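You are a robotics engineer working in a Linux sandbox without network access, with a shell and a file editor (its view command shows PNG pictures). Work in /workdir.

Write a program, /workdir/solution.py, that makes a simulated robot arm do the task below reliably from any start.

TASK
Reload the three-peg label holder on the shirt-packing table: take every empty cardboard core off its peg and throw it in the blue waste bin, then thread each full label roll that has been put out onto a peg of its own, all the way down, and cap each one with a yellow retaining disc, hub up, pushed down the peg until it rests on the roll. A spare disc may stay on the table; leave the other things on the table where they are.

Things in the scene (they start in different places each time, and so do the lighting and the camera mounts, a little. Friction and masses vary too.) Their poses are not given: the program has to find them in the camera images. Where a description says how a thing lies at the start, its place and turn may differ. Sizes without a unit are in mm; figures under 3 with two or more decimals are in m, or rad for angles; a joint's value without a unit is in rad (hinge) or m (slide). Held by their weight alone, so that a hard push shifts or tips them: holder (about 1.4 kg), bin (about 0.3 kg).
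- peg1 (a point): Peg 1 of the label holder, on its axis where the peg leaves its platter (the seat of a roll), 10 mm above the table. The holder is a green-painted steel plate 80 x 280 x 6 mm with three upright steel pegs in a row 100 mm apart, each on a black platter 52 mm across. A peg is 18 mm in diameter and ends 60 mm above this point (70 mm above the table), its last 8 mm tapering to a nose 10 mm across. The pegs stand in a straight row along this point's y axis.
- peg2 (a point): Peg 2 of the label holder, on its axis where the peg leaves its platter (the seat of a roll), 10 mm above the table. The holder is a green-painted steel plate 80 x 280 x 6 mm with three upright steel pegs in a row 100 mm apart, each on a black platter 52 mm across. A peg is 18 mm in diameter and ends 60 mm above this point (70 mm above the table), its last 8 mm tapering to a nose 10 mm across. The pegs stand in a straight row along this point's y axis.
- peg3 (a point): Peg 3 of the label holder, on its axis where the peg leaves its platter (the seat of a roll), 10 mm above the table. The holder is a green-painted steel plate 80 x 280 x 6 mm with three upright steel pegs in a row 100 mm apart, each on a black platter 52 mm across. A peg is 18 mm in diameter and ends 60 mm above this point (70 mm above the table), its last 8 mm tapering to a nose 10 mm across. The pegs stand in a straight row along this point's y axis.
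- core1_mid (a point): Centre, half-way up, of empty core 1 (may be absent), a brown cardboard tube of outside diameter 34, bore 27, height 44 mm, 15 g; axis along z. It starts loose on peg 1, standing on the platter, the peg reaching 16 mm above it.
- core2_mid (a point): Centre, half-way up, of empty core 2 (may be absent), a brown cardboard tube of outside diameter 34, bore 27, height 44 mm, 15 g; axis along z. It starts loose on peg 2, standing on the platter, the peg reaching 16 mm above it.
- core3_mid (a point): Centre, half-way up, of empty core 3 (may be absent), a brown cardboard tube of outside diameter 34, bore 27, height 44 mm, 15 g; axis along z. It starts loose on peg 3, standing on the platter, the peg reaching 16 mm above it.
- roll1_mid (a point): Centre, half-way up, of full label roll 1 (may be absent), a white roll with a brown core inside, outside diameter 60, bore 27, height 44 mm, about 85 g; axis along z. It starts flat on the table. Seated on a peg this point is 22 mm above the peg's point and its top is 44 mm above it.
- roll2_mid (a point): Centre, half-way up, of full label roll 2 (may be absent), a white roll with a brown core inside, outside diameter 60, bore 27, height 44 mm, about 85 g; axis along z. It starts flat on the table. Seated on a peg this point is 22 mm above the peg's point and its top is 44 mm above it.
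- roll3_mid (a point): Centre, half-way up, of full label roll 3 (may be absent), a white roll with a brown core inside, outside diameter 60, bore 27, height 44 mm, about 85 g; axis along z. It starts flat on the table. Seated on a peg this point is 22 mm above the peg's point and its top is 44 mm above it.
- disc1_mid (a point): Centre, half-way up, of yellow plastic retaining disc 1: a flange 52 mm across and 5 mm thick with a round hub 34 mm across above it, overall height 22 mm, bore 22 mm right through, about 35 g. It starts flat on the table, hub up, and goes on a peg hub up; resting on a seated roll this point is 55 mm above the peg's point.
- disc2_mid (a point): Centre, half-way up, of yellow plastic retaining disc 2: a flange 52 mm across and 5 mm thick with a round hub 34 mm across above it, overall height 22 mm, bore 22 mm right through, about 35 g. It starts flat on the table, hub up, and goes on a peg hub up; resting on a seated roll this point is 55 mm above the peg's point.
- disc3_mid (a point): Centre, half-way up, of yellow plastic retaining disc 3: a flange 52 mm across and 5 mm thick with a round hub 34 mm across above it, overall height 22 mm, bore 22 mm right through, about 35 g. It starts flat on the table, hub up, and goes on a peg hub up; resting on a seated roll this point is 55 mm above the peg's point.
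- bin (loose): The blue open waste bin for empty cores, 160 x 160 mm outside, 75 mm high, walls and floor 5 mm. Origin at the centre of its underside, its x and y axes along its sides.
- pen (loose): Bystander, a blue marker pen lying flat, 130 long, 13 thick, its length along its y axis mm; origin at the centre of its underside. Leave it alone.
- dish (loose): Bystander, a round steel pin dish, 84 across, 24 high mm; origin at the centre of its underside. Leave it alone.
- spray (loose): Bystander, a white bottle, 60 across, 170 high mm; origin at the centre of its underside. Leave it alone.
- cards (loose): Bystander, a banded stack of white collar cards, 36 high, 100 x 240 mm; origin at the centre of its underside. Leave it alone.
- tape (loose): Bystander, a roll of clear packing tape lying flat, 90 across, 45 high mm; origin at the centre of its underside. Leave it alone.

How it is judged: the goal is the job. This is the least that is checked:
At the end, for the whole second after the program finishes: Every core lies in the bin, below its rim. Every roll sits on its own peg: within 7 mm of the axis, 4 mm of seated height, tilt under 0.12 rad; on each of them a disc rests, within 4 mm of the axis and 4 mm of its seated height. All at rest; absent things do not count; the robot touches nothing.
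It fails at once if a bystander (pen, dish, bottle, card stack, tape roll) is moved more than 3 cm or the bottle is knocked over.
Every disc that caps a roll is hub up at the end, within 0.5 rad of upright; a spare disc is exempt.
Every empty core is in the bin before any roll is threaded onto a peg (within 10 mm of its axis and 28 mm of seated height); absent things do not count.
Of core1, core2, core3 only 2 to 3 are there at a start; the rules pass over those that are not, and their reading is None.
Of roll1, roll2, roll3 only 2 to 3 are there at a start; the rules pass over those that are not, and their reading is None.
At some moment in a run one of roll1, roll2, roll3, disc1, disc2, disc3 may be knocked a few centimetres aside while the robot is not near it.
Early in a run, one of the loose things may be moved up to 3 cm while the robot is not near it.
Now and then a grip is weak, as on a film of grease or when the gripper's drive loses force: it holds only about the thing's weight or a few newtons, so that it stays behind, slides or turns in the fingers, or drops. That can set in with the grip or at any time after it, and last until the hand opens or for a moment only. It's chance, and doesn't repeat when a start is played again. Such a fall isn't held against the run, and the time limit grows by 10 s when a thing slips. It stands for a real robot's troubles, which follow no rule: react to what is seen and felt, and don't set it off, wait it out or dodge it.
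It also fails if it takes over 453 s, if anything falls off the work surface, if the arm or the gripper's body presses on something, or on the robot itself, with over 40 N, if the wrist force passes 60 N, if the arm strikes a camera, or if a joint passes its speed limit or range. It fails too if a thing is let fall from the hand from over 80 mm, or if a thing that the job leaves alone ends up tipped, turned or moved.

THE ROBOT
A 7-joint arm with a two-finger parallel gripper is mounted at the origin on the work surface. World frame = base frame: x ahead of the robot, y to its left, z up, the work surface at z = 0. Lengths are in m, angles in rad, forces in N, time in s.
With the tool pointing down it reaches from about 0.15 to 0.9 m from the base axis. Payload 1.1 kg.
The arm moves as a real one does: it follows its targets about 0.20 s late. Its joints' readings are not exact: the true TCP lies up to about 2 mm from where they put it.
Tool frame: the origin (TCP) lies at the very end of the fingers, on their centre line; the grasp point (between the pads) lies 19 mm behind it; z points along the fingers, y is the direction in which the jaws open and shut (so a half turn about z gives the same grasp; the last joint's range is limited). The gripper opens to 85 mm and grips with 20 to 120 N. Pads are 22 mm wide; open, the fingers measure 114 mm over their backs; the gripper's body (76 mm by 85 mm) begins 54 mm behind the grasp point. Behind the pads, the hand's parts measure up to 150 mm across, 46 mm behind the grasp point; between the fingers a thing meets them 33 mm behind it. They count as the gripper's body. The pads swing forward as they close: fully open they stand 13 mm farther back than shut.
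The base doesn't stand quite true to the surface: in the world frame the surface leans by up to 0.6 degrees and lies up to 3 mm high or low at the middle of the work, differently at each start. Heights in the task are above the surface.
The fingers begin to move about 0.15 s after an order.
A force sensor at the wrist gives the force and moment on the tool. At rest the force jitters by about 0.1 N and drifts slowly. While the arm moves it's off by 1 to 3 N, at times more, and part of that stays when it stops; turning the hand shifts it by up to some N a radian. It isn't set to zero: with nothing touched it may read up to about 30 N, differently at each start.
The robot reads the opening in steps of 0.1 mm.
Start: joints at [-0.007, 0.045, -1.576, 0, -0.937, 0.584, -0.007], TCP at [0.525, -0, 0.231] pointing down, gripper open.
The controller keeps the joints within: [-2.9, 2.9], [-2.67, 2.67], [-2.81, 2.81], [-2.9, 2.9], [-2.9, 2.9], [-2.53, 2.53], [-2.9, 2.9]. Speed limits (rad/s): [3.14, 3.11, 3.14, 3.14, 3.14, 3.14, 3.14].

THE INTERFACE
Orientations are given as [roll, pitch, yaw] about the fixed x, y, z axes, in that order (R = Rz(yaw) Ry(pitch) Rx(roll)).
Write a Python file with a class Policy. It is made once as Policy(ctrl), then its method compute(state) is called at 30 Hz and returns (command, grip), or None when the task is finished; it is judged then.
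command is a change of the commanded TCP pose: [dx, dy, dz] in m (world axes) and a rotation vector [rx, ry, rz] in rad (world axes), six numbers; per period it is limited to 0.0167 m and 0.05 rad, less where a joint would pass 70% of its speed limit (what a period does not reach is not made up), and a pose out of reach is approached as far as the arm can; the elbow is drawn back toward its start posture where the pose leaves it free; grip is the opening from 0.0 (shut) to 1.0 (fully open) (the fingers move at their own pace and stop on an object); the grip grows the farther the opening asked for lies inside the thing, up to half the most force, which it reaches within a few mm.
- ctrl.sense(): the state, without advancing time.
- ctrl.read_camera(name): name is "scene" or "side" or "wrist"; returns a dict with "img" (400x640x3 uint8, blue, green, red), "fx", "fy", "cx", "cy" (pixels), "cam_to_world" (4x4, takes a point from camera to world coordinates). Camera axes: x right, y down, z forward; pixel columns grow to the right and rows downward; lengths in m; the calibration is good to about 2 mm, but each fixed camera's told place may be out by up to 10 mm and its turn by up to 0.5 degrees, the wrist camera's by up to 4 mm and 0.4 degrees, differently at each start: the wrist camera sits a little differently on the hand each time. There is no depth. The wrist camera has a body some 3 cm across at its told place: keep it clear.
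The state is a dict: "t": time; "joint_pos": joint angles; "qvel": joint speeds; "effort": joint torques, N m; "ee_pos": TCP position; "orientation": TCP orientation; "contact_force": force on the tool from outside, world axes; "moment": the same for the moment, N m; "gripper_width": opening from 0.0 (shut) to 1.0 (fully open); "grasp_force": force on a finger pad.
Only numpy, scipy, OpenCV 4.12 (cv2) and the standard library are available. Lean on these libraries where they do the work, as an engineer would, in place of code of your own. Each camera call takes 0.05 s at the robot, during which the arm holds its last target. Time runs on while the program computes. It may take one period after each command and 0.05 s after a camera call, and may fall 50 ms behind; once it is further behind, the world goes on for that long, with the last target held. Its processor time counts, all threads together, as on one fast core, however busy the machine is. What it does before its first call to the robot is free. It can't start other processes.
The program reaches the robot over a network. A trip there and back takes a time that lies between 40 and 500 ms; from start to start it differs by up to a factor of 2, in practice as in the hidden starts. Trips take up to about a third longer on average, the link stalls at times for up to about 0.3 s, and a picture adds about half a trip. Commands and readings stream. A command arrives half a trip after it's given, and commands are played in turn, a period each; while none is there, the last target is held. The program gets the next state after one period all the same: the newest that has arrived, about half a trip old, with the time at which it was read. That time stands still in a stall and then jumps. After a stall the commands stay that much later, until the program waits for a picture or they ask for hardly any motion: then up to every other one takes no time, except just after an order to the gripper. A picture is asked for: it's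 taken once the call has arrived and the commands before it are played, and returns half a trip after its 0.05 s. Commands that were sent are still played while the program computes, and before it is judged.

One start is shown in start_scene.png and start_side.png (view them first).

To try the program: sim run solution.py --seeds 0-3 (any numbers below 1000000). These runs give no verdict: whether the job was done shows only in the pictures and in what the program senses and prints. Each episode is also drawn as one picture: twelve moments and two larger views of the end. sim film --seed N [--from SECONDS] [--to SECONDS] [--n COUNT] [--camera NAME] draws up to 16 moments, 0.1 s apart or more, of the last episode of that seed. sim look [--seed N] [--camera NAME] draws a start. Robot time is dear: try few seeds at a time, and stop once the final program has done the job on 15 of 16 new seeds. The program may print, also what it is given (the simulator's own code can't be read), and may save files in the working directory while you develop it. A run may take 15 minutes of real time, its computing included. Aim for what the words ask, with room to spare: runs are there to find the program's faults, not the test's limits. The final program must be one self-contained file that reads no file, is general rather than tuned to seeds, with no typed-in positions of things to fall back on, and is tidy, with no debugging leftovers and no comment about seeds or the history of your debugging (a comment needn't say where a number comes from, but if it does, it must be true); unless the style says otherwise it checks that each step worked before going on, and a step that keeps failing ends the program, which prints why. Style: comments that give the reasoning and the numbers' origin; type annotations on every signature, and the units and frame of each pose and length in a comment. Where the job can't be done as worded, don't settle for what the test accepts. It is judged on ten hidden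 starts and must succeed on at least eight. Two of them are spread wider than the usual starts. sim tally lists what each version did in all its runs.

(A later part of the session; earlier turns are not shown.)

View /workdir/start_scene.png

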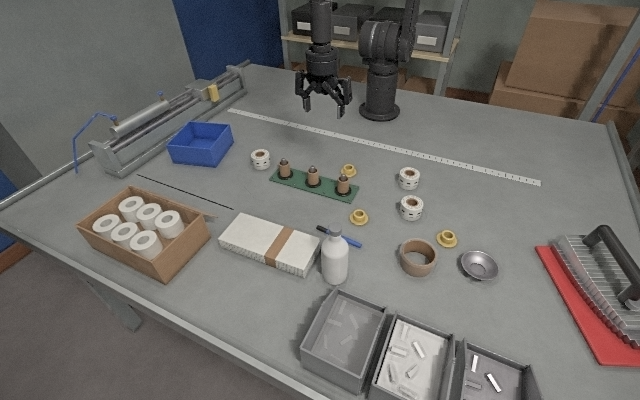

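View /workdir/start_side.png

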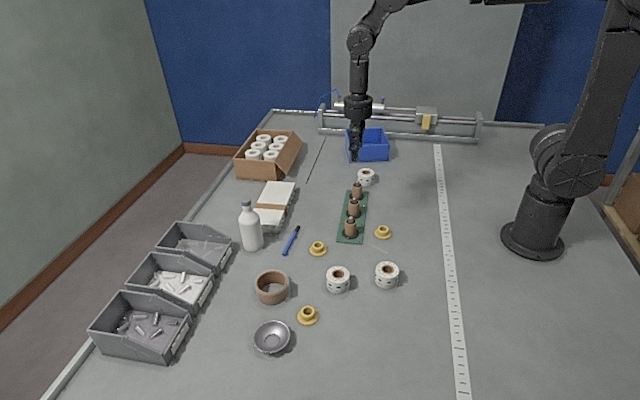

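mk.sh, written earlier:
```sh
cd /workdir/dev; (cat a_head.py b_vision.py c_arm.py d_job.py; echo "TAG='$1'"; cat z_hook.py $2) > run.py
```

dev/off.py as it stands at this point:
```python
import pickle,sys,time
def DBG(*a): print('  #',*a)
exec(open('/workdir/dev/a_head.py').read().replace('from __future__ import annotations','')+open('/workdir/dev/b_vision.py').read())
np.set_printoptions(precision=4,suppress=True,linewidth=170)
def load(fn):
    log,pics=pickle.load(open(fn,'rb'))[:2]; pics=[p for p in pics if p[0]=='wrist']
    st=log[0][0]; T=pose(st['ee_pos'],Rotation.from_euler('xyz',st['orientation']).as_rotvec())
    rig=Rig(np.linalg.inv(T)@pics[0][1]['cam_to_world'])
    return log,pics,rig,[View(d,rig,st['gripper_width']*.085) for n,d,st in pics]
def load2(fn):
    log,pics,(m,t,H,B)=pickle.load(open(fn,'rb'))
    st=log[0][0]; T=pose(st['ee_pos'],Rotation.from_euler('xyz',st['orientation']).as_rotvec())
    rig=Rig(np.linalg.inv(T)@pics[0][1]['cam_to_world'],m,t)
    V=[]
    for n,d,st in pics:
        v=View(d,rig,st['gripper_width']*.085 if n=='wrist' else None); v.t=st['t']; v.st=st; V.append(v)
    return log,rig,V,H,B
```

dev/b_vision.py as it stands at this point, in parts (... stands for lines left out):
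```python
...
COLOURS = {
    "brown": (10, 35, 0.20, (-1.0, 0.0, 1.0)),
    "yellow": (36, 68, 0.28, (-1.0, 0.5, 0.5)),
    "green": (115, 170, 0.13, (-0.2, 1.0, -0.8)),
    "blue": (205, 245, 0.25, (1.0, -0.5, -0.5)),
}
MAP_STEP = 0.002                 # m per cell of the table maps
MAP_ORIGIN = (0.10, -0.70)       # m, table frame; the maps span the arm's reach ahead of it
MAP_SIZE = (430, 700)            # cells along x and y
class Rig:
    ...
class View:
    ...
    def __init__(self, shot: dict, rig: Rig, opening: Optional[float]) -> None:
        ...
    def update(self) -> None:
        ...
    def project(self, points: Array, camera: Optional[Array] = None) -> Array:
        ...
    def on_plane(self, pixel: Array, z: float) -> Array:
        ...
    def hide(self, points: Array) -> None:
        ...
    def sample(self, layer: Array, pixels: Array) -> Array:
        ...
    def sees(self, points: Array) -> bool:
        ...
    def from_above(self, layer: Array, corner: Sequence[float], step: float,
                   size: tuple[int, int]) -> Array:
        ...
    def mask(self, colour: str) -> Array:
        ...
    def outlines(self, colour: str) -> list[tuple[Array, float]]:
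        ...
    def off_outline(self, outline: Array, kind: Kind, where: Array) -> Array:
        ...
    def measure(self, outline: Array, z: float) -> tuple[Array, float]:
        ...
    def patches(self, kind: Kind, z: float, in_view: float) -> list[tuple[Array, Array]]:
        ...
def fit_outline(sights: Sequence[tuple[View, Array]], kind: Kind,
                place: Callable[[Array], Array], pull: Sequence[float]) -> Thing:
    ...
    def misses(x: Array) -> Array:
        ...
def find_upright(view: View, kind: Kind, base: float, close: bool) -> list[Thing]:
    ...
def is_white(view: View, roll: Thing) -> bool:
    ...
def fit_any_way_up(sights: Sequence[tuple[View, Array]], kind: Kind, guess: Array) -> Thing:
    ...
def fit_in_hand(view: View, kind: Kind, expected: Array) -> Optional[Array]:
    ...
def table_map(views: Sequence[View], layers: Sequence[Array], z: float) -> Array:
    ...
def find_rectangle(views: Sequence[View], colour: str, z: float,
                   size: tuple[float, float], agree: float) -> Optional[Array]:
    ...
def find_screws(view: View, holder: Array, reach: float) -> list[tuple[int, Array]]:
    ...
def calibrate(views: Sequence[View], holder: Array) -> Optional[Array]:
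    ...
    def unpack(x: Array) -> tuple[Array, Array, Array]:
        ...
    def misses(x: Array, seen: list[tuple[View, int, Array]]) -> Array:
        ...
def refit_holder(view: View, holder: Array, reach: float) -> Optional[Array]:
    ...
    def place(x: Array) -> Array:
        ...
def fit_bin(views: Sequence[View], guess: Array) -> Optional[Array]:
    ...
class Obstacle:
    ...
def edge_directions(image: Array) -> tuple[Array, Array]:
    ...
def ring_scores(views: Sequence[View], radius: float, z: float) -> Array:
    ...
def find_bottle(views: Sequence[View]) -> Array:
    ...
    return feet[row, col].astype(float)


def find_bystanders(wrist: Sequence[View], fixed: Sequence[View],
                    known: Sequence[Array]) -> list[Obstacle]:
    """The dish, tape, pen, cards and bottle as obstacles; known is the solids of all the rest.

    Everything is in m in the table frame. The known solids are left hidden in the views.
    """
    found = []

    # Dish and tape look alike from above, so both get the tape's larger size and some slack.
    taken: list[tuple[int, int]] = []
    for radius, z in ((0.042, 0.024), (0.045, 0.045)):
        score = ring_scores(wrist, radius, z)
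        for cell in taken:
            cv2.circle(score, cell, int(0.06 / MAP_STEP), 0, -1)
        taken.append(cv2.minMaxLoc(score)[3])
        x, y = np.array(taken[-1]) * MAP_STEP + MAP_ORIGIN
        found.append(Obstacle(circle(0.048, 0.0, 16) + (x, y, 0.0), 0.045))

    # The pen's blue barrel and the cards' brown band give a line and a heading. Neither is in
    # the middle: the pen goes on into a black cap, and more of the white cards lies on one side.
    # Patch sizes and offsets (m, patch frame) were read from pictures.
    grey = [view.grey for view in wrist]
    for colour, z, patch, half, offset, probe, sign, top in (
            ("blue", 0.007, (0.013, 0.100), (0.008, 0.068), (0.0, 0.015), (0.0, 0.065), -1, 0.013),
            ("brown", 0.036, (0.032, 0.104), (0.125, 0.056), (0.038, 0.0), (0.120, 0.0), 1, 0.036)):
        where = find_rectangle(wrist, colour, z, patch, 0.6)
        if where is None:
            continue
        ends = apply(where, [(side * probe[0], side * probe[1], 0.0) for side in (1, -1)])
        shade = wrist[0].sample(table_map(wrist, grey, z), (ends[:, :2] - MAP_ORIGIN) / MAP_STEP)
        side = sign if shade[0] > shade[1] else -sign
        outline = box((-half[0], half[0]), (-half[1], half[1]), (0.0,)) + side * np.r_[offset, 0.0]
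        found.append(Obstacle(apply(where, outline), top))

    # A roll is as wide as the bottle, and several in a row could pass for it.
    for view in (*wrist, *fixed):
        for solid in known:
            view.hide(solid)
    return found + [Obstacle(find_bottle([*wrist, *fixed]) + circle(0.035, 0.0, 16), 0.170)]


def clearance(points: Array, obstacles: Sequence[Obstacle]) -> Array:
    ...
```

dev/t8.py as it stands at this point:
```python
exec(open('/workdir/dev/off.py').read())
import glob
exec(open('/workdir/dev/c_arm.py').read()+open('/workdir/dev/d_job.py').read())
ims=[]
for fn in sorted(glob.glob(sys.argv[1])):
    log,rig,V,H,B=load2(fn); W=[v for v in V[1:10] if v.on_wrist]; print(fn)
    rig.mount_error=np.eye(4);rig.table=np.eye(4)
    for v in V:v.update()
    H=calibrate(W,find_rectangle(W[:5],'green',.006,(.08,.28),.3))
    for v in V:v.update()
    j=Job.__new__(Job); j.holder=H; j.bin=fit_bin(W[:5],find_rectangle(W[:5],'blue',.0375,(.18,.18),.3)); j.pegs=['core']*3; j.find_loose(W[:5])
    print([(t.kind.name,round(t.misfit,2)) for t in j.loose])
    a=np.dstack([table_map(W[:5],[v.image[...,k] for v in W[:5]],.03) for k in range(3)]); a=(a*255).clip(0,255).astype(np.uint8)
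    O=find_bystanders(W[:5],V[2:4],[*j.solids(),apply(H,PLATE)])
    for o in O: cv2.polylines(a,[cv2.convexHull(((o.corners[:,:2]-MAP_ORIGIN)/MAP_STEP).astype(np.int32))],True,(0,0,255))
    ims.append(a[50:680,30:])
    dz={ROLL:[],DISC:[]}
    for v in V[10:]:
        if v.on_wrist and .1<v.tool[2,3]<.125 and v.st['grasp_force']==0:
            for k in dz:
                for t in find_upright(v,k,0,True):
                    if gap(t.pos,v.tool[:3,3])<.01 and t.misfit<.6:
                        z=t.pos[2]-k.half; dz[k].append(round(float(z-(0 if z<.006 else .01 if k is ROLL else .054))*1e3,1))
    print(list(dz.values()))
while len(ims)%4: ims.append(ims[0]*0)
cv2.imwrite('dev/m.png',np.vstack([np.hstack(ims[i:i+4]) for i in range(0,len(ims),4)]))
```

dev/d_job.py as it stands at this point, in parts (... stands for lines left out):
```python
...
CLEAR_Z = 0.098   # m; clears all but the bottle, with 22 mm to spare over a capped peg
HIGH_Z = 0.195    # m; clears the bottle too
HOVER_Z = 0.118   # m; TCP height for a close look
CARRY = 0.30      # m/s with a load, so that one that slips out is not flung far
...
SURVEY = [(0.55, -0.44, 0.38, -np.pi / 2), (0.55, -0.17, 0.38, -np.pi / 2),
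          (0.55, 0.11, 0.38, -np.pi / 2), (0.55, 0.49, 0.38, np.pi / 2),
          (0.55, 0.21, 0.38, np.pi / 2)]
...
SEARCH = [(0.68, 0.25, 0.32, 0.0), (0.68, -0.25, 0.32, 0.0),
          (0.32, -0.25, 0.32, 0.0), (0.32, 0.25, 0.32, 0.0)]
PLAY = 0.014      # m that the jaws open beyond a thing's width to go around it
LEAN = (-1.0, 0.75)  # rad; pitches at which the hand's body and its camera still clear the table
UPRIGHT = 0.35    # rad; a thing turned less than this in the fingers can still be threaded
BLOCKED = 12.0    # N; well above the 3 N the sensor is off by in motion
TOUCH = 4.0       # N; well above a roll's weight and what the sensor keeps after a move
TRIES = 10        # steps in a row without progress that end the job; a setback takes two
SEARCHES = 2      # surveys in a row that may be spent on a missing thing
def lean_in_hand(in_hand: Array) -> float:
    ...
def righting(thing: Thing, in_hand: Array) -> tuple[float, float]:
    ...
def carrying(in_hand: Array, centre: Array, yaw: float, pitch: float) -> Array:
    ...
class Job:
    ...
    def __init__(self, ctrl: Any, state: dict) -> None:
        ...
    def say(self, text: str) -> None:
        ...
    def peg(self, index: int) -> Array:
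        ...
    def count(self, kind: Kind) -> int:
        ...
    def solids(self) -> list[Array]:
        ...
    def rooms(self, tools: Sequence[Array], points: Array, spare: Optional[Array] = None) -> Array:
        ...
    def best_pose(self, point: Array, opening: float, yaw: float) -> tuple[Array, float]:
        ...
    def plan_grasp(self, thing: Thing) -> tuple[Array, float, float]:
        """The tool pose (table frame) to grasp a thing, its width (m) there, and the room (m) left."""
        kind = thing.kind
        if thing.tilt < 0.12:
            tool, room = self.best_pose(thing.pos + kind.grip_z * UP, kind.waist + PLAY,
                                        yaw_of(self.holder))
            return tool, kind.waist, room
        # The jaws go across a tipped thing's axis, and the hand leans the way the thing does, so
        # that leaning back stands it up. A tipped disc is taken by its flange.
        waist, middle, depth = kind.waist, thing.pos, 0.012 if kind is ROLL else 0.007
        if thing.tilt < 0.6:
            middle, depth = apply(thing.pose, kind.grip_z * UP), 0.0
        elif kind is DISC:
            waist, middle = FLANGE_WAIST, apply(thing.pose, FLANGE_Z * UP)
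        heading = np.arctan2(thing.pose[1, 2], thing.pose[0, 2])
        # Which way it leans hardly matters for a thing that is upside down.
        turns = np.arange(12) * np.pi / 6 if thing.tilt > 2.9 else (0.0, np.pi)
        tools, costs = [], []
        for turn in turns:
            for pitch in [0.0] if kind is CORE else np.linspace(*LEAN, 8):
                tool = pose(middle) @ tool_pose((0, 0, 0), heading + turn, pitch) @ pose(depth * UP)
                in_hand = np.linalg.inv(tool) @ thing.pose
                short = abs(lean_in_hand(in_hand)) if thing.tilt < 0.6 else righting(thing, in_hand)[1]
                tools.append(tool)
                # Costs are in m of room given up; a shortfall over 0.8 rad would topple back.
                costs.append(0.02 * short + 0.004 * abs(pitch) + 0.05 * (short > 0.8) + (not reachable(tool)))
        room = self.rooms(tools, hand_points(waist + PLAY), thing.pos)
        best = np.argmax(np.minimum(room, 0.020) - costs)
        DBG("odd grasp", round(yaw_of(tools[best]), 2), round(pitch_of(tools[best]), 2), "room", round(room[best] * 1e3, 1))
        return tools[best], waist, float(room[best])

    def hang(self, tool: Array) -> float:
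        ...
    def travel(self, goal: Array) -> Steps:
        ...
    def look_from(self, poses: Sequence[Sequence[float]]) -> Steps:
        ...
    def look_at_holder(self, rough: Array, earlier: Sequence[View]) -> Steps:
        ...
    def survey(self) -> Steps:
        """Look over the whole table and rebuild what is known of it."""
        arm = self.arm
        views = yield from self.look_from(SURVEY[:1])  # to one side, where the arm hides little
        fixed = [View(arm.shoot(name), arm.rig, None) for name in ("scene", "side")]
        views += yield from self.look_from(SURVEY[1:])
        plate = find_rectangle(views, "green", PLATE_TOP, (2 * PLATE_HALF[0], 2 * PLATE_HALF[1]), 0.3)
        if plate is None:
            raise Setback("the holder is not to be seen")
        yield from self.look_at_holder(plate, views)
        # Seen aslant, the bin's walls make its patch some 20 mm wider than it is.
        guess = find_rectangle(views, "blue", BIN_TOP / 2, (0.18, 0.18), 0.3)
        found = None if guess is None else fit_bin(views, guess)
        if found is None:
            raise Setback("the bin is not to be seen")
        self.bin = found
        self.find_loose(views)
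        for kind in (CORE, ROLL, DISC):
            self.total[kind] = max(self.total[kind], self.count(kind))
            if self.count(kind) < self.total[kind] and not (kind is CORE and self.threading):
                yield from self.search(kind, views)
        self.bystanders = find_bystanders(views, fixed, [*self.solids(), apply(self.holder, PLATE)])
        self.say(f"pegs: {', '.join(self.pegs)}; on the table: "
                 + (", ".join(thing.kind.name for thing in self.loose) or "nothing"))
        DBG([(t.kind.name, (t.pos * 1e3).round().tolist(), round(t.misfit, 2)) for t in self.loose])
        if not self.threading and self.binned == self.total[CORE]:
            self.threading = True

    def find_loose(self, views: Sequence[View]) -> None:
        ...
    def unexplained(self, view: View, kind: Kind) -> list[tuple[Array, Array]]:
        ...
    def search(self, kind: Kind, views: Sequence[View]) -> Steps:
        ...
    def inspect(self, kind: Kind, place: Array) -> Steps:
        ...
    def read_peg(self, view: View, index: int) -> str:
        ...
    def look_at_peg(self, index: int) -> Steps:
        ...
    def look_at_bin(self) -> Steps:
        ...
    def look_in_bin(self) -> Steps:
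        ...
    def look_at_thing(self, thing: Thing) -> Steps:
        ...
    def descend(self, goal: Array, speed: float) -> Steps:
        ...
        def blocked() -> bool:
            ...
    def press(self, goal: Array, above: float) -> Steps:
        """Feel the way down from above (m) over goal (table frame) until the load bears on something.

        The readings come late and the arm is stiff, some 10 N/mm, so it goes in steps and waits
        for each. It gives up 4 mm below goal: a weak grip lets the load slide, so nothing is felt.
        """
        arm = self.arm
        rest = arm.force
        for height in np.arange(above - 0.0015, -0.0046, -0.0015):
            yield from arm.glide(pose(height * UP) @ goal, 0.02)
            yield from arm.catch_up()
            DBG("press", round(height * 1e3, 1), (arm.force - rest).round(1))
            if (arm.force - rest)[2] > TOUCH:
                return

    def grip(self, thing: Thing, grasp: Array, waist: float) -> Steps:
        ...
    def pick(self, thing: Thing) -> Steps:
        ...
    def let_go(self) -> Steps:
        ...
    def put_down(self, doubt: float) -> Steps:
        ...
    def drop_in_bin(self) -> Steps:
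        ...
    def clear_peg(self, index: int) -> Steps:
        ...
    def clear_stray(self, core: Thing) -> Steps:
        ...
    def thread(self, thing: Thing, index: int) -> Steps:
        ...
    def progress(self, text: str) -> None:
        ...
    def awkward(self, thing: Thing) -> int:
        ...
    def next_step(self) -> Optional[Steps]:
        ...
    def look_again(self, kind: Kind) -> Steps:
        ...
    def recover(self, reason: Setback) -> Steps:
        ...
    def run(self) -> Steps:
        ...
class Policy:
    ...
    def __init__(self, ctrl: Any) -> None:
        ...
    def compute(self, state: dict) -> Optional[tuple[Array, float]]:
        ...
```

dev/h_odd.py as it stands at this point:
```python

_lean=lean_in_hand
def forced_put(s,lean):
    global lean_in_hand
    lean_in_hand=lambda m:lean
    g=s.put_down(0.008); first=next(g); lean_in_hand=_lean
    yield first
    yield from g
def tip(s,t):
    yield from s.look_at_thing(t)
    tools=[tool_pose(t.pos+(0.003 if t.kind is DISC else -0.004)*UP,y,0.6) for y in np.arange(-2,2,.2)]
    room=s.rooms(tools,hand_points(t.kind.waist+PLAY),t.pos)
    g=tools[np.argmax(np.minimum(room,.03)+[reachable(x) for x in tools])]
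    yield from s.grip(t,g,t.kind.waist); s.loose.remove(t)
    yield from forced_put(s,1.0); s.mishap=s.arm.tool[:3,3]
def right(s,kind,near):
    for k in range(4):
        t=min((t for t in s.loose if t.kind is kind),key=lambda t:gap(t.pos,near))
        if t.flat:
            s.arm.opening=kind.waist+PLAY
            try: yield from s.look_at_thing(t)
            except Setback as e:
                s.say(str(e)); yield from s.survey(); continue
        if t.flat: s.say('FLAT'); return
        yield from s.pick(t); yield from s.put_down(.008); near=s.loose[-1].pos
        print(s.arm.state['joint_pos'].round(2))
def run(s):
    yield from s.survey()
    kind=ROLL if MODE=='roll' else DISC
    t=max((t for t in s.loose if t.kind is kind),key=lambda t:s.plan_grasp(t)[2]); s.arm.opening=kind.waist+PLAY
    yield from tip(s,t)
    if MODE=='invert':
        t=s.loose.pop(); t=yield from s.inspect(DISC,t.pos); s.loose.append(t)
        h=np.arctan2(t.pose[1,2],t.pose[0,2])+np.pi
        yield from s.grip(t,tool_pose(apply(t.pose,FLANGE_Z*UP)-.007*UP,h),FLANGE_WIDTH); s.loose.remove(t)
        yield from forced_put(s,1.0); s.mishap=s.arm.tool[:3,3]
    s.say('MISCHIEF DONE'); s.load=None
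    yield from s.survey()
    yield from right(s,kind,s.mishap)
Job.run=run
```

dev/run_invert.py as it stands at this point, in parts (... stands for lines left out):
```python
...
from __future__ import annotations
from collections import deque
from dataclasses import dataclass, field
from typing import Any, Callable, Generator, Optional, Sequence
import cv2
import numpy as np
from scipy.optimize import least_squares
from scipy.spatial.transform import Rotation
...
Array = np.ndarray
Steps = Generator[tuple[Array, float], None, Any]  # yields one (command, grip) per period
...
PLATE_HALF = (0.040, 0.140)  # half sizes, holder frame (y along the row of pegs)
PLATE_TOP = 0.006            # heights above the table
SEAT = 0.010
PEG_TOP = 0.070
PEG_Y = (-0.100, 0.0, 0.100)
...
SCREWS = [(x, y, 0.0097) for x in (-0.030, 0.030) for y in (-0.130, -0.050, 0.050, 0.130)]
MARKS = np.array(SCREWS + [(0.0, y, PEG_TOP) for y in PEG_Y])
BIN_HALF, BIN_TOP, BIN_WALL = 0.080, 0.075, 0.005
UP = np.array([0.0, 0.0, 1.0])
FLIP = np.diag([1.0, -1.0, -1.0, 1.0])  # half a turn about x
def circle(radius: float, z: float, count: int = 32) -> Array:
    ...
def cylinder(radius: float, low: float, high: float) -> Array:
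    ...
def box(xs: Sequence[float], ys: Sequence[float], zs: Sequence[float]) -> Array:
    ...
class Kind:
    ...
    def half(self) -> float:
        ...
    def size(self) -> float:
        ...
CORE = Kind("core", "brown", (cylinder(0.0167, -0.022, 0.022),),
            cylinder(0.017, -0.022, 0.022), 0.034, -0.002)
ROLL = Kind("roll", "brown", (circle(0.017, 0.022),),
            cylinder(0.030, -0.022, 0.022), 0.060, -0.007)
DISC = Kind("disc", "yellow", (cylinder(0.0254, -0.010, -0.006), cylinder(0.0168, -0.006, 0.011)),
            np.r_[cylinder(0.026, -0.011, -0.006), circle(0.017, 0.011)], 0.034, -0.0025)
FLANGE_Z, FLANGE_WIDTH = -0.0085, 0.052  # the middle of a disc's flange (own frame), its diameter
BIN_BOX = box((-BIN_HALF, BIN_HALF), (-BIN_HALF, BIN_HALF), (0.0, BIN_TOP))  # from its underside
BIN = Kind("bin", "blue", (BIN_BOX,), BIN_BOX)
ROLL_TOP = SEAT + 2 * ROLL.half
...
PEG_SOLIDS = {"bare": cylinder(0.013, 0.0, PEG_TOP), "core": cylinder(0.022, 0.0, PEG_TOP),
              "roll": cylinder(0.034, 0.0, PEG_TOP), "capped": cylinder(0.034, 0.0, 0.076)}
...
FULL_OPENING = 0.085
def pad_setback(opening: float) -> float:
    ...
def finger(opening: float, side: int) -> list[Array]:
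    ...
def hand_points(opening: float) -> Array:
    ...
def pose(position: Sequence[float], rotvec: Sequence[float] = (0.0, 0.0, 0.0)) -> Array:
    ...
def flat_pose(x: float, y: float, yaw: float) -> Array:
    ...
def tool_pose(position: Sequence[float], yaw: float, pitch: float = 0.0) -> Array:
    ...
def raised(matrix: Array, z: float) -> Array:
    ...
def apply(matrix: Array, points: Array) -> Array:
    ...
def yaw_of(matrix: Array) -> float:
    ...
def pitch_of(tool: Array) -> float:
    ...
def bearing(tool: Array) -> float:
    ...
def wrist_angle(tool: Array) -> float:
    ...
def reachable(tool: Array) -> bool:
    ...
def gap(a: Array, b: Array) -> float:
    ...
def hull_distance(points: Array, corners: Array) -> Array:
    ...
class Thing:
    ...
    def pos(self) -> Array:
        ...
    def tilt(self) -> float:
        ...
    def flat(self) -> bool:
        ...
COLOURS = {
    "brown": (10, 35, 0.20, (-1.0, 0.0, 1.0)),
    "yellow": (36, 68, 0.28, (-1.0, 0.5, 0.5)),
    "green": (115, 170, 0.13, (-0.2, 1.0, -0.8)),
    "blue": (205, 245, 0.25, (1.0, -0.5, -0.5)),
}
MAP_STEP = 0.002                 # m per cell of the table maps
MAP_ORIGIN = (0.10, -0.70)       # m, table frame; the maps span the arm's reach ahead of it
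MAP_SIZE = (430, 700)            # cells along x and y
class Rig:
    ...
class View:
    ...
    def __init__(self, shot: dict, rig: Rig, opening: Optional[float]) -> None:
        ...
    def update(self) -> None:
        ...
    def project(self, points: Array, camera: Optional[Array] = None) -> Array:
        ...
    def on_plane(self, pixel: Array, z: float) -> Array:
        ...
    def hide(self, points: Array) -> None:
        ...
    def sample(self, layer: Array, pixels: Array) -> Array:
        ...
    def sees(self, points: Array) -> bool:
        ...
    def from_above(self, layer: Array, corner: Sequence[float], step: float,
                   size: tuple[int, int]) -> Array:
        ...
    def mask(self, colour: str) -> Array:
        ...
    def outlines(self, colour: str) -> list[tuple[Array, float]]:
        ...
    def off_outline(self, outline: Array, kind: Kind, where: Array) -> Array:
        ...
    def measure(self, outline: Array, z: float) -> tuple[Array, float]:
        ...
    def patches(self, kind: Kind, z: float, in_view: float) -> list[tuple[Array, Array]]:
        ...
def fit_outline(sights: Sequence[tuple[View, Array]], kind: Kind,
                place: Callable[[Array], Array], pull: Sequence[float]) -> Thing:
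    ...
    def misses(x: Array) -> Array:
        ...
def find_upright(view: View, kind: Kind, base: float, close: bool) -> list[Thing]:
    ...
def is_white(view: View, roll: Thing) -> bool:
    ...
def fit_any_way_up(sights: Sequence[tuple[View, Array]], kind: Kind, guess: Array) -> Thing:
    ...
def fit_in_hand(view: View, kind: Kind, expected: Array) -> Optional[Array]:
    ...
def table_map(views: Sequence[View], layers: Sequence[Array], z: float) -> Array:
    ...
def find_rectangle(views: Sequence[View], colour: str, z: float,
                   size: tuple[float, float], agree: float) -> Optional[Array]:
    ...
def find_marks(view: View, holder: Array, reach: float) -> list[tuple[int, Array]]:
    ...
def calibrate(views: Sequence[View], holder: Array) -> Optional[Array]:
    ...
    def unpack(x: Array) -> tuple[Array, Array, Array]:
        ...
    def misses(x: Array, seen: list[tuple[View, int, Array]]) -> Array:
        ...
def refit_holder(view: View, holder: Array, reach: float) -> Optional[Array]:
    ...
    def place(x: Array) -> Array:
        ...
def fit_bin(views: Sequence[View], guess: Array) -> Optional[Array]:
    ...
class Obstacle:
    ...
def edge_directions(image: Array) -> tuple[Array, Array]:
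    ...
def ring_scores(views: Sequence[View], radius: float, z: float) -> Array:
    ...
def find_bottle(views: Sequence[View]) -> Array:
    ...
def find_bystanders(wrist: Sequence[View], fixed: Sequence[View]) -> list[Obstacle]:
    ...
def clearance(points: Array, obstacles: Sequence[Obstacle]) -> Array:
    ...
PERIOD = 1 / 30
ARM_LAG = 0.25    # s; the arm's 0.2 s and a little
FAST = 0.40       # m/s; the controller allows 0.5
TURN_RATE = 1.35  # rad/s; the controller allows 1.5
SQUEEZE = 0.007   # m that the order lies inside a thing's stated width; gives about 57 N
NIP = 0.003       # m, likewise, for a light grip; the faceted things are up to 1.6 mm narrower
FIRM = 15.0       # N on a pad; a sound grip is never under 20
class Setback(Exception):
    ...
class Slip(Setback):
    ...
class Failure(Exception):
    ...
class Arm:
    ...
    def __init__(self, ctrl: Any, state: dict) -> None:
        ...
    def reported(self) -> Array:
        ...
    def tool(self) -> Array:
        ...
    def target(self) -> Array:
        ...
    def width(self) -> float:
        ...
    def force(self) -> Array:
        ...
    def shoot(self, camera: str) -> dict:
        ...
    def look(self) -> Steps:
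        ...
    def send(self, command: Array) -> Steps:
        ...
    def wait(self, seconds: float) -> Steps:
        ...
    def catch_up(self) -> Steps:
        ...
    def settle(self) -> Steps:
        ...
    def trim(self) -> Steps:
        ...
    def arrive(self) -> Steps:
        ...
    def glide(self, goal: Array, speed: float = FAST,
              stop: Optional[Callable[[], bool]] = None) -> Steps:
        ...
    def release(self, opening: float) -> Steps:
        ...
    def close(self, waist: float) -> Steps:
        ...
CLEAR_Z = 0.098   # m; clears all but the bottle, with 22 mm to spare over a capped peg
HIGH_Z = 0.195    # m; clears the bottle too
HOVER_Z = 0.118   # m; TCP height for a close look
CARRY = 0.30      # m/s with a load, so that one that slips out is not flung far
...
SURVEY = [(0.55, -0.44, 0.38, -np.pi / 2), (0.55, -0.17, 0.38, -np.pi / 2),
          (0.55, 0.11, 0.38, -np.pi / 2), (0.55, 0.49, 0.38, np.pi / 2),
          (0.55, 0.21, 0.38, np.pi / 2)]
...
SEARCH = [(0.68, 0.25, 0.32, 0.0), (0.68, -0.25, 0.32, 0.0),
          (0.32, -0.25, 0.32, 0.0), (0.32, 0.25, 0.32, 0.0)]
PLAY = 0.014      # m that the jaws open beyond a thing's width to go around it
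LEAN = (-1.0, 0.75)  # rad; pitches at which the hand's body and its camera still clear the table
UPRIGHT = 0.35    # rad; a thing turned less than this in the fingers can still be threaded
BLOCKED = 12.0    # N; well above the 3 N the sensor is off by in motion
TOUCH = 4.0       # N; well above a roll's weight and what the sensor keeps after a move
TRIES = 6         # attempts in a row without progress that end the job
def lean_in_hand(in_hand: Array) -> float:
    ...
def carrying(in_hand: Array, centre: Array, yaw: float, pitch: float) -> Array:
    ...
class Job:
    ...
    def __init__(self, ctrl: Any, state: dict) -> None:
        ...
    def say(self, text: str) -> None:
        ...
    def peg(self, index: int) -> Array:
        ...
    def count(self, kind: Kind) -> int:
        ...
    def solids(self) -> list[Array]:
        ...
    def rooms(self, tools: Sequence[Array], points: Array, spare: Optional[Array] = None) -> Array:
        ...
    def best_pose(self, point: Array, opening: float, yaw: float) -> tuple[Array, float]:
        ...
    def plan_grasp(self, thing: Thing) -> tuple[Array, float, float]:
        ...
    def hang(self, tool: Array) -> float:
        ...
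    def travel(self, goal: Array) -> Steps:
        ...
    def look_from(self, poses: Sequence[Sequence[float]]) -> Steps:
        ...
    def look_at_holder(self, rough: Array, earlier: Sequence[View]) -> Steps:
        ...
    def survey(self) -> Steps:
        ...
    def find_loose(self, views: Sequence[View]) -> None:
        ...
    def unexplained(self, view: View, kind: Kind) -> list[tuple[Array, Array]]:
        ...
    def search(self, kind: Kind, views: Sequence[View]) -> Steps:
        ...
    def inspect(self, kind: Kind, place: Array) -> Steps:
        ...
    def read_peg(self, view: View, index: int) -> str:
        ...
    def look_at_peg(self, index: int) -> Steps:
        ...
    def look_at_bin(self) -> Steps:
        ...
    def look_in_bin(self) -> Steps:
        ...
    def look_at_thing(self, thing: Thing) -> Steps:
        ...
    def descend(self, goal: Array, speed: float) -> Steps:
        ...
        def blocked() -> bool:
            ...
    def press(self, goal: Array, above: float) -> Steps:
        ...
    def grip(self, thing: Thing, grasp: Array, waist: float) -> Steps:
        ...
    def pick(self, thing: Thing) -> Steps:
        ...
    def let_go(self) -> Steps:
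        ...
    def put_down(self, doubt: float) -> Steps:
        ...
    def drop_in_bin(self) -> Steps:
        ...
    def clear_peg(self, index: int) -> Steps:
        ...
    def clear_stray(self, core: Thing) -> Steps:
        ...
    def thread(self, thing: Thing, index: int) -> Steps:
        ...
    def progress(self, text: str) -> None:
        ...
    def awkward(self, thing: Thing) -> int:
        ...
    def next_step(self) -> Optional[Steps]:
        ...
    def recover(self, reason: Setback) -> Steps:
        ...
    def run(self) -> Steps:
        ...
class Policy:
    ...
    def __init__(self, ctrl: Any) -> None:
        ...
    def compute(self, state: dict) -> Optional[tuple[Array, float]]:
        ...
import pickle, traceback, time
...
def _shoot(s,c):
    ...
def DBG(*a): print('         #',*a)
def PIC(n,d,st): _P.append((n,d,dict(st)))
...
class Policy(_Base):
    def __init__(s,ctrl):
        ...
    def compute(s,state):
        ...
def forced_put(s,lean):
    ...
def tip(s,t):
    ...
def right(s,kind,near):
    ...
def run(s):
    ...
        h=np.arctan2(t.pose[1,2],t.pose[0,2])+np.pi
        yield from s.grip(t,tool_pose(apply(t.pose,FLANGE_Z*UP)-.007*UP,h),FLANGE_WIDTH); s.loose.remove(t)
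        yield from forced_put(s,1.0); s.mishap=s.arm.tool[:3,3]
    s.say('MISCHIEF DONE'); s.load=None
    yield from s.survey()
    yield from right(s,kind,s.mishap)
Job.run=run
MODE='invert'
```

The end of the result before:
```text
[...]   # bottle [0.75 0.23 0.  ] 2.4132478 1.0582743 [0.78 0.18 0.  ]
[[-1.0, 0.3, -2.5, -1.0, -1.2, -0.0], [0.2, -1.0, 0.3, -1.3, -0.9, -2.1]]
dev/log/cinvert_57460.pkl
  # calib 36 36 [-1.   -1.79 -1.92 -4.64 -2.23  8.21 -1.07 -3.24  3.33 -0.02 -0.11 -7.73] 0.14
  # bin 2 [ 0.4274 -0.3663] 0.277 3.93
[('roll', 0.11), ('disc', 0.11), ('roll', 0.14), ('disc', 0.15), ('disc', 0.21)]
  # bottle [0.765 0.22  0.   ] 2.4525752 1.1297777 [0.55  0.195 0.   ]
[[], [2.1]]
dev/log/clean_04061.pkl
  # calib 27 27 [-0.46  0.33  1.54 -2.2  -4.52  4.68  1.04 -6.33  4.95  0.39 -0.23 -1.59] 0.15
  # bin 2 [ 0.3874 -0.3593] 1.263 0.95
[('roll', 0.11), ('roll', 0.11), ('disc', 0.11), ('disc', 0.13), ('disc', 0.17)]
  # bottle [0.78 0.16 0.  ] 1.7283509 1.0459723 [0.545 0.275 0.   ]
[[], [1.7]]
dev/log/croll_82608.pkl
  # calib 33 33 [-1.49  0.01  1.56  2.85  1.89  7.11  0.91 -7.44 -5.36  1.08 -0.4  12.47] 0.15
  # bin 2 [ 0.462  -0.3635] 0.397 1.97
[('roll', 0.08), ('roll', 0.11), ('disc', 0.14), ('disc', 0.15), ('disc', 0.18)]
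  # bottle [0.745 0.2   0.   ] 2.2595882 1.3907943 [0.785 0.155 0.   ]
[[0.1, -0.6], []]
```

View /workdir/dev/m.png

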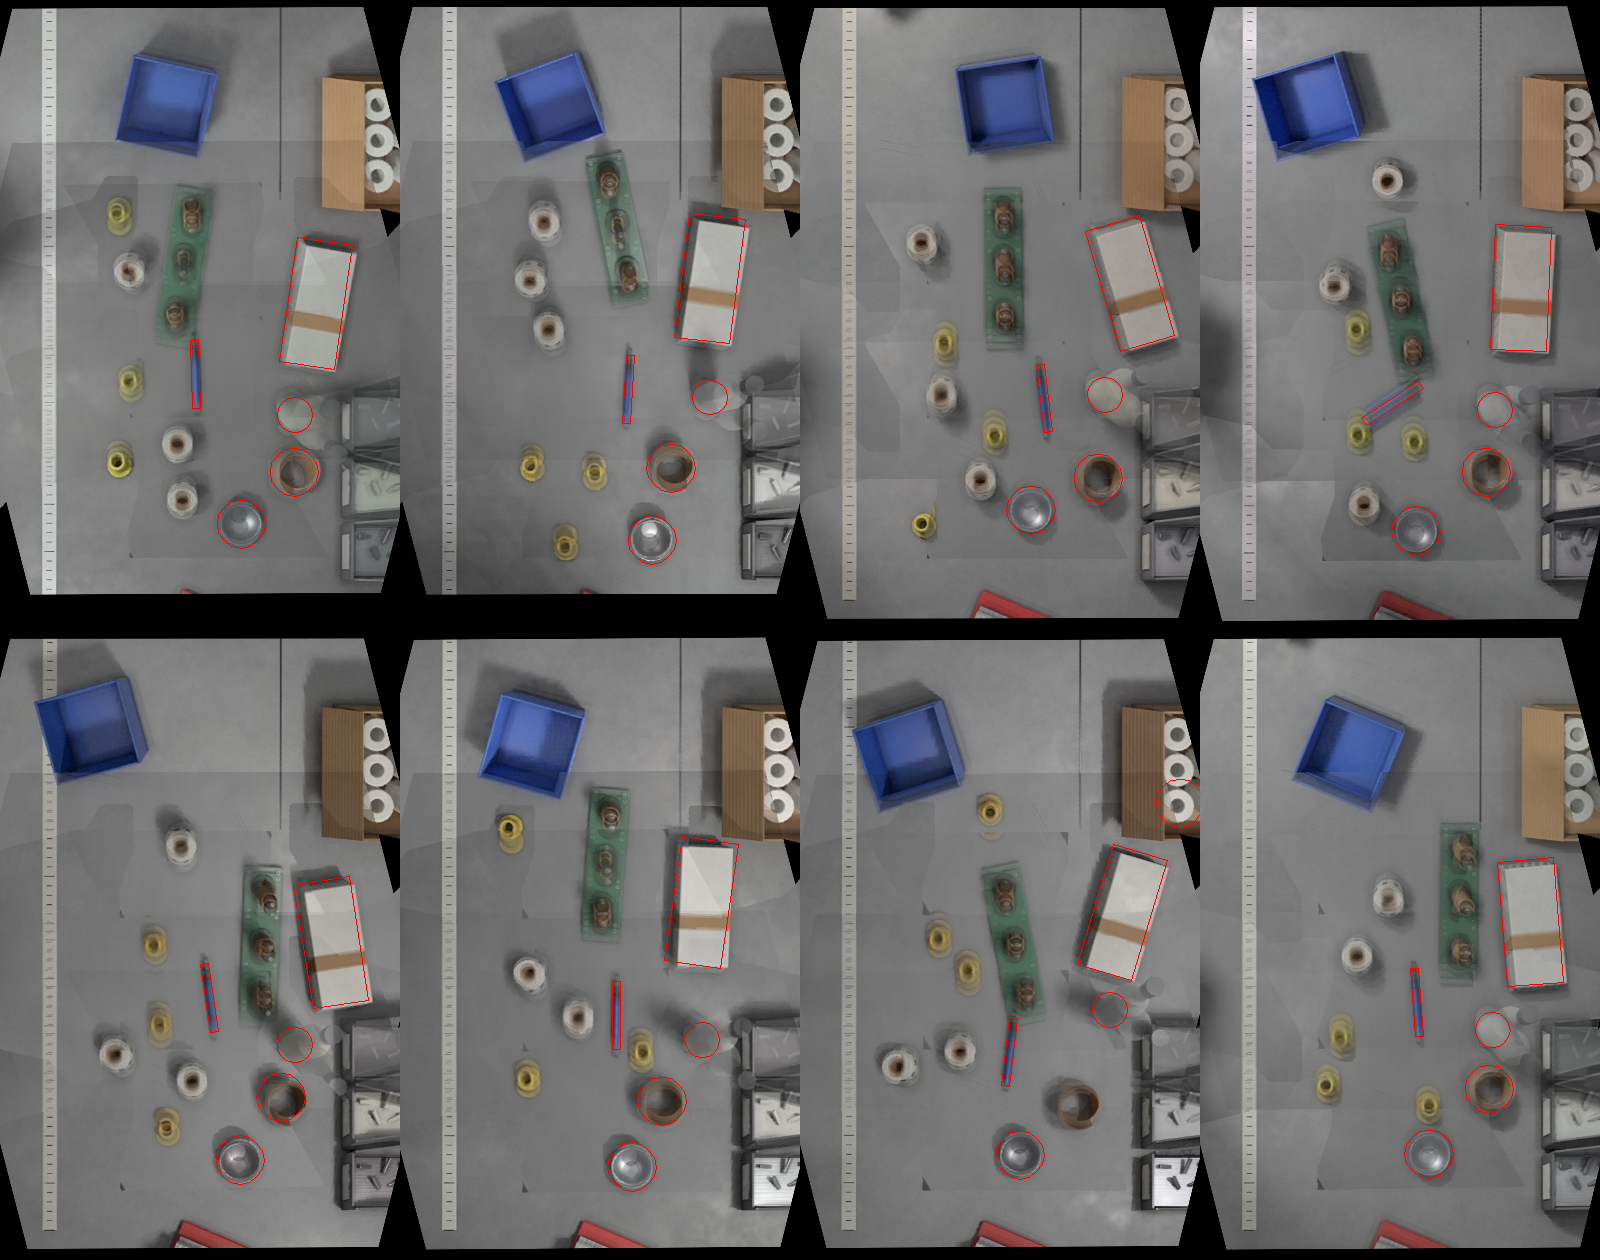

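```bash
cd /workdir; python3 - <<'E'
def rep(s,a,b):
    assert s.count(a)==1,(s.count(a),a); return s.replace(a,b)
s=open('dev/b_vision.py').read()
s=rep(s,'''        score = ring_scores(wrist, radius, z)
''','''        score = ring_scores(wrist, radius, z)
        score[np.hypot(*cells) > 0.88] = 0  # beyond the hand's reach, where more round things lie
''')
s=rep(s,'''    taken: list[tuple[int, int]] = []
''','''    taken: list[tuple[int, int]] = []
    cells = np.meshgrid(*(np.arange(n) * MAP_STEP + low for n, low in zip(MAP_SIZE, MAP_ORIGIN)))
''')
s=rep(s,"known: Sequence[Array]) -> list[Obstacle]:","known: Sequence[Array], slack: float) -> list[Obstacle]:")
s=rep(s,"The known solids are left hidden in the views.","The known solids are left hidden in the views.\n    slack (m) widens the bottle, the one thing tall enough to meet the hand's body.")
s=rep(s,"circle(0.035, 0.0, 16)","circle(0.035 + slack, 0.0, 16)")
open('dev/b_vision.py','w').write(s)
s=open('dev/d_job.py').read()
s=rep(s,'''        self.bystanders = find_bystanders(views, fixed, [*self.solids(), apply(self.holder, PLATE)])
''','''        self.threading = self.threading or self.binned == self.total[CORE]
        # Early on the bottle may still be moved by up to 3 cm.
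        self.bystanders = find_bystanders(views, fixed, [*self.solids(), apply(self.holder, PLATE)],
                                          0.0 if self.threading else 0.025)
''')
s=rep(s,'''        if not self.threading and self.binned == self.total[CORE]:
            self.threading = True
''','')
s=s.replace('''            DBG("press", round(height * 1e3, 1), (arm.force - rest).round(1))
            if (arm.force - rest)[2] > TOUCH:
''','''            if (arm.force - rest)[2] > TOUCH:
                DBG("press", round(height * 1e3, 1), (arm.force - rest).round(1))
''')
open('dev/d_job.py','w').write(s)
s=open('dev/h_odd.py').read()
s=s.replace("_lean=lean_in_hand","_r=righting").replace("global lean_in_hand","global righting").replace("lean_in_hand=lambda m:lean","righting=lambda *a:(-lean,0)").replace("lean_in_hand=_lean","righting=_r").replace("FLANGE_WIDTH","FLANGE_WAIST")
open('dev/h_odd.py','w').write(s)
E
cat > dev/h_drop.py <<'E'

_B2=Policy
class Policy(_B2):
    done=set(); n=0
    def compute(s,state):
        r=super().compute(state); j=s.job; a=j.arm
        if r is None: return r
        if a.holding and j.load.kind not in s.done:
            p=a.target[:3,3]; d=min(gap(p,j.peg(i)) for i in range(3))
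            if (j.load.kind is CORE and gap(p,j.load.pos)>.05) or (j.load.kind is not CORE and d<(.03 if j.load.kind is ROLL else .025)):
                s.done.add(j.load.kind); s.n=12; j.say('TEST DROP '+j.load.kind.name)
        if s.n: s.n-=1; return r[0],r[1]+.008/.085
        return r
E
sh dev/mk.sh dinv h_odd.py; (cat dev/run.py; echo "MODE='invert'") > dev/run_invert.py; sh dev/mk.sh d h_drop.py
(sim run dev/run.py --seeds 23,24 > dev/d1.txt & sim run dev/run_invert.py --seeds 25 > dev/d2.txt; wait); cat dev/d[12].txt | grep -v 'brown\|refit [0-9]\|# bin 1'
```

```text
seed 23: ran (135.99 s, 8.34 s of it while the program computed)
  peaks (forces smoothed over 0.04 s; joint_speed as a share of its limit): {'wrist_N': 11.02, 'joint_speed': 0.39}
  printed:
             # trim [ 0.26 -0.06  0.72]
             # calib 32 32 [-1.26 -1.45  2.88  2.51 -2.16  2.13  2.49 -5.82 -3.6   0.17 -0.93  2.68] 0.17
             # bin 2 [ 0.5958 -0.3276] -0.221 0.39
             # bottle [0.74  0.355 0.   ] 2.2413948 1.294831 [0.695 0.4   0.   ]
      23.9 s  pegs: core, core, core; on the table: roll, roll, disc, disc, disc
             # [('roll', [599.0, 304.0, 22.0], 0.11), ('roll', [454.0, -235.0, 22.0], 0.11), ('disc', [498.0, 415.0, 11.0], 0.15), ('disc', [549.0, 189.0, 11.0], 0.17), ('disc', [473.0, 307.0, 11.0], 0.18)]
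             # grip 31.1 58.8
      32.2 s  TEST DROP core
      33.4 s  setback: it slipped out of the fingers
             # bin 2 [ 0.5957 -0.3276] -0.221 0.4
             # bottle [0.735 0.355 0.   ] 2.2704132 1.2606635 [0.7   0.395 0.   ]
      54.9 s  pegs: core, core, core; on the table: roll, roll, disc, disc, disc
             # [('roll', [599.0, 304.0, 22.0], 0.1), ('roll', [454.0, -235.0, 22.0], 0.13), ('disc', [435.0, 250.0, 11.0], 0.16), ('disc', [498.0, 415.0, 11.0], 0.16), ('disc', [549.0, 189.0, 11.0], 0.17)]
      58.4 s  setback: there is no core on peg 1 after all
             # bin 2 [ 0.5957 -0.3276] -0.221 0.39
             # bottle [0.735 0.355 0.   ] 2.2719731 1.2742667 [0.7   0.395 0.   ]
      80.2 s  pegs: core, core, core; on the table: roll, roll, disc, disc, disc
             # [('roll', [599.0, 304.0, 22.0], 0.09), ('roll', [454.0, -235.0, 22.0], 0.13), ('disc', [435.0, 250.0, 11.0], 0.16), ('disc', [499.0, 415.0, 11.0], 0.17), ('disc', [549.0, 189.0, 11.0], 0.17)]
      84.5 s  setback: there is no core on peg 1 after all
             # bin 2 [ 0.5958 -0.3276] -0.22 0.41
             # bottle [0.735 0.355 0.   ] 2.2854445 1.2754688 [0.7   0.395 0.   ]
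     106.2 s  pegs: core, core, core; on the table: roll, roll, disc, disc, disc
             # [('roll', [599.0, 304.0, 22.0], 0.08), ('roll', [454.0, -235.0, 22.0], 0.13), ('disc', [499.0, 415.0, 11.0], 0.16), ('disc', [435.0, 250.0, 11.0], 0.16), ('disc', [549.0, 189.0, 11.0], 0.17)]
     110.2 s  setback: there is no core on peg 1 after all
             # bin 2 [ 0.5957 -0.3276] -0.221 0.41
             # bottle [0.735 0.355 0.   ] 2.2889595 1.2848644 [0.7   0.395 0.   ]
     131.6 s  pegs: core, core, core; on the table: roll, roll, disc, disc, disc
             # [('roll', [599.0, 304.0, 22.0], 0.1), ('roll', [454.0, -235.0, 22.0], 0.14), ('disc', [435.0, 250.0, 11.0], 0.16), ('disc', [499.0, 415.0, 11.0], 0.16), ('disc', [548.0, 189.0, 11.0], 0.17)]
     134.3 s  setback: there is no core on peg 1 after all
     134.3 s  giving up: no progress in 10 attempts; last: there is no core on peg 1 after all
    /workdir/dev/log/d_11769.pkl wall 298 in pictures 89 47 trip 0.557692307692312
seed 24: ran (118.81 s, 7.2 s of it while the program computed)
  peaks (forces smoothed over 0.04 s; joint_speed as a share of its limit): {'wrist_N': 14.26, 'joint_speed': 0.4}
  printed:
             # trim [ 0.34 -0.4   0.76]
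             # calib 36 36 [ 1.48  2.62  0.12 -3.24  2.55  8.37 -0.41  7.54 -6.35 -0.26  0.2   4.2 ] 0.17
             # bottle [0.75  0.165 0.   ] 2.580038 1.2424827 [0.76  0.105 0.   ]
      20.8 s  pegs: core, bare, core; on the table: roll, roll, disc, roll, disc, disc
             # [('roll', [436.0, 348.0, 22.0], 0.08), ('roll', [465.0, -50.0, 22.0], 0.09), ('disc', [589.0, 241.0, 11.0], 0.13), ('roll', [454.0, 194.0, 22.0], 0.15), ('disc', [444.0, -242.0, 11.0], 0.15), ('disc', [532.0, 111.0, 11.0], 0.19)]
             # grip 31.7 58.8
      28.4 s  TEST DROP core
      29.6 s  setback: it slipped out of the fingers
             # bottle [0.75  0.165 0.   ] 2.5472693 1.2206972 [0.765 0.105 0.   ]
      47.9 s  pegs: core, bare, core; on the table: roll, roll, disc, disc, roll, disc
             # [('roll', [449.0, 288.0, 22.0], 0.07), ('roll', [465.0, -50.0, 22.0], 0.09), ('disc', [589.0, 241.0, 11.0], 0.15), ('disc', [532.0, 110.0, 11.0], 0.19), ('roll', [454.0, 194.0, 22.0], 0.2), ('disc', [444.0, -241.0, 11.0], 0.23)]
      51.1 s  setback: there is no core on peg 1 after all
             # bottle [0.75  0.165 0.   ] 2.533155 1.1952004 [0.765 0.105 0.   ]
      70.0 s  pegs: core, bare, core; on the table: roll, roll, disc, disc, roll, disc
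             # [('roll', [449.0, 288.0, 22.0], 0.09), ('roll', [465.0, -50.0, 22.0], 0.11), ('disc', [589.0, 241.0, 11.0], 0.15), ('disc', [532.0, 111.0, 11.0], 0.18), ('roll', [454.0, 194.0, 22.0], 0.19), ('disc', [444.0, -241.0, 11.0], 0.26)]
      73.0 s  setback: there is no core on peg 1 after all
             # bottle [0.75  0.165 0.   ] 2.5472465 1.2230763 [0.765 0.105 0.   ]
      91.8 s  pegs: core, bare, core; on the table: roll, roll, disc, roll, disc, disc
             # [('roll', [449.0, 288.0, 22.0], 0.07), ('roll', [465.0, -50.0, 22.0], 0.1), ('disc', [589.0, 241.0, 11.0], 0.15), ('roll', [454.0, 194.0, 22.0], 0.18), ('disc', [532.0, 110.0, 11.0], 0.18), ('disc', [444.0, -241.0, 11.0], 0.24)]
      94.1 s  setback: there is no core on peg 1 after all
             # bottle [0.75  0.165 0.   ] 2.54872 1.2228748 [0.765 0.105 0.   ]
     113.0 s  pegs: core, bare, core; on the table: roll, roll, disc, disc, roll, disc
             # [('roll', [449.0, 288.0, 22.0], 0.07), ('roll', [465.0, -50.0, 22.0], 0.08), ('disc', [589.0, 241.0, 11.0], 0.14), ('disc', [532.0, 111.0, 11.0], 0.19), ('roll', [454.0, 194.0, 22.0], 0.2), ('disc', [444.0, -241.0, 11.0], 0.24)]
     117.0 s  setback: there is no core on peg 1 after all
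     117.0 s  giving up: no progress in 10 attempts; last: there is no core on peg 1 after all
    /workdir/dev/log/d_80450.pkl wall 236 in pictures 59 47 trip 0.3846153846153933
seed 23 drawn, picture: /workdir/pics/film_15_23.png
seed 24 drawn, picture: /workdir/pics/film_15_24.png
2 run
seed 25: ran (160.87 s, 4.35 s of it while the program computed)
  peaks (forces smoothed over 0.04 s; joint_speed as a share of its limit): {'wrist_N': 37.71, 'joint_speed': 0.67}
  printed:
             # trim [ 0.14 -0.4   0.52]
             # calib 26 26 [ 0.84 -2.38 -0.01 -4.08  4.07  8.87  0.66 -3.86  5.83 -1.17 -1.02 -9.85] 0.14
             # bottle [0.765 0.19  0.   ] 2.2594981 1.1896644 [0.735 0.245 0.   ]
      22.2 s  pegs: core, core, bare; on the table: roll, disc, disc, disc, roll, roll
             # [('roll', [495.0, 123.0, 22.0], 0.12), ('disc', [499.0, 372.0, 11.0], 0.15), ('disc', [608.0, 265.0, 11.0], 0.15), ('disc', [493.0, -18.0, 11.0], 0.16), ('roll', [395.0, -153.0, 22.0], 0.21), ('roll', [424.0, 295.0, 22.0], 0.32)]
             # pick disc 0.5 0.21 dz 0.6
             # grip 30.4 59.3
             # put down [0.369 0.003 0.026] -1.2 -1.0
             # press -1.0 [-0.8  1.   6.4]
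      44.3 s  set the disc down to take it afresh
             # anyway disc 3 [2.5, 3.47, 3.47, 0.29, 0.29, 0.29, 0.29, 3.47] [363.4   1.5  20.2] [-0.47  0.74 -0.49]
      52.4 s  found a disc tilted by 119 degrees
             # grip 47.7 61.6
             # put down [ 0.372 -0.006  0.017] -1.2 -1.0
             # press 0.5 [-0.3  1.4  5.4]
      69.4 s  set the disc down to take it afresh
      69.4 s  MISCHIEF DONE
             # bottle [0.765 0.19  0.   ] 2.331727 1.2056252 [0.78 0.13 0.  ]
      88.7 s  pegs: core, core, bare; on the table: roll, disc, disc, roll, roll, disc
             # [('roll', [495.0, 123.0, 22.0], 0.11), ('disc', [499.0, 372.0, 11.0], 0.14), ('disc', [608.0, 265.0, 11.0], 0.14), ('roll', [395.0, -153.0, 22.0], 0.15), ('roll', [424.0, 295.0, 22.0], 0.29), ('disc', [365.0, 10.0, 11.0], 0.59)]
             # pick disc 10.7 0.19 dz 19.3
             # anyway disc 3 [0.34, 0.27, 0.27, 0.27, 0.27, 0.27, 0.27, 0.27] [370.4   1.7  12. ] [-0.01  0.01 -1.  ]
      99.0 s  found a disc tilted by 179 degrees
             # odd grasp 2.39 -0.0 room 100.0
             # grip 47.8 62.9
             # put down [0.37  0.001 0.021] -1.2 -1.0
             # trim [-10.58  -0.74 -10.84]
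             # press -1.0 [-0.2  1.8  8.8]
     124.9 s  set the disc down to take it afresh
    [ 0.91  0.29 -2.22 -0.82 -0.96  0.44  2.59]
             # pick disc 32.9 4.78 dz -48.4
             # anyway disc 3 [2.99, 0.45, 0.44, 0.44, 5.17, 4.49, 0.44, 0.44] [ 3.643e+02 -1.000e-01  1.980e+01] [ 0.43 -0.77 -0.46]
     134.8 s  found a disc tilted by 118 degrees
             # odd grasp -1.06 0.5 room 30.8
             # grip 50.6 18.6
             # put down [ 0.371 -0.001  0.012] -1.2 -1.0
     155.6 s  set the disc down to take it afresh
    [ 0.91  0.3  -2.22 -0.83 -0.96  0.43  2.6 ]
             # pick disc 8.3 0.26 dz 1.0
     159.2 s  FLAT
    /workdir/dev/log/dinv_50913.pkl wall 333 in pictures 46 31 trip 0.391000000000002
seed 25 drawn, picture: /workdir/pics/film_13_25.png
1 run
```

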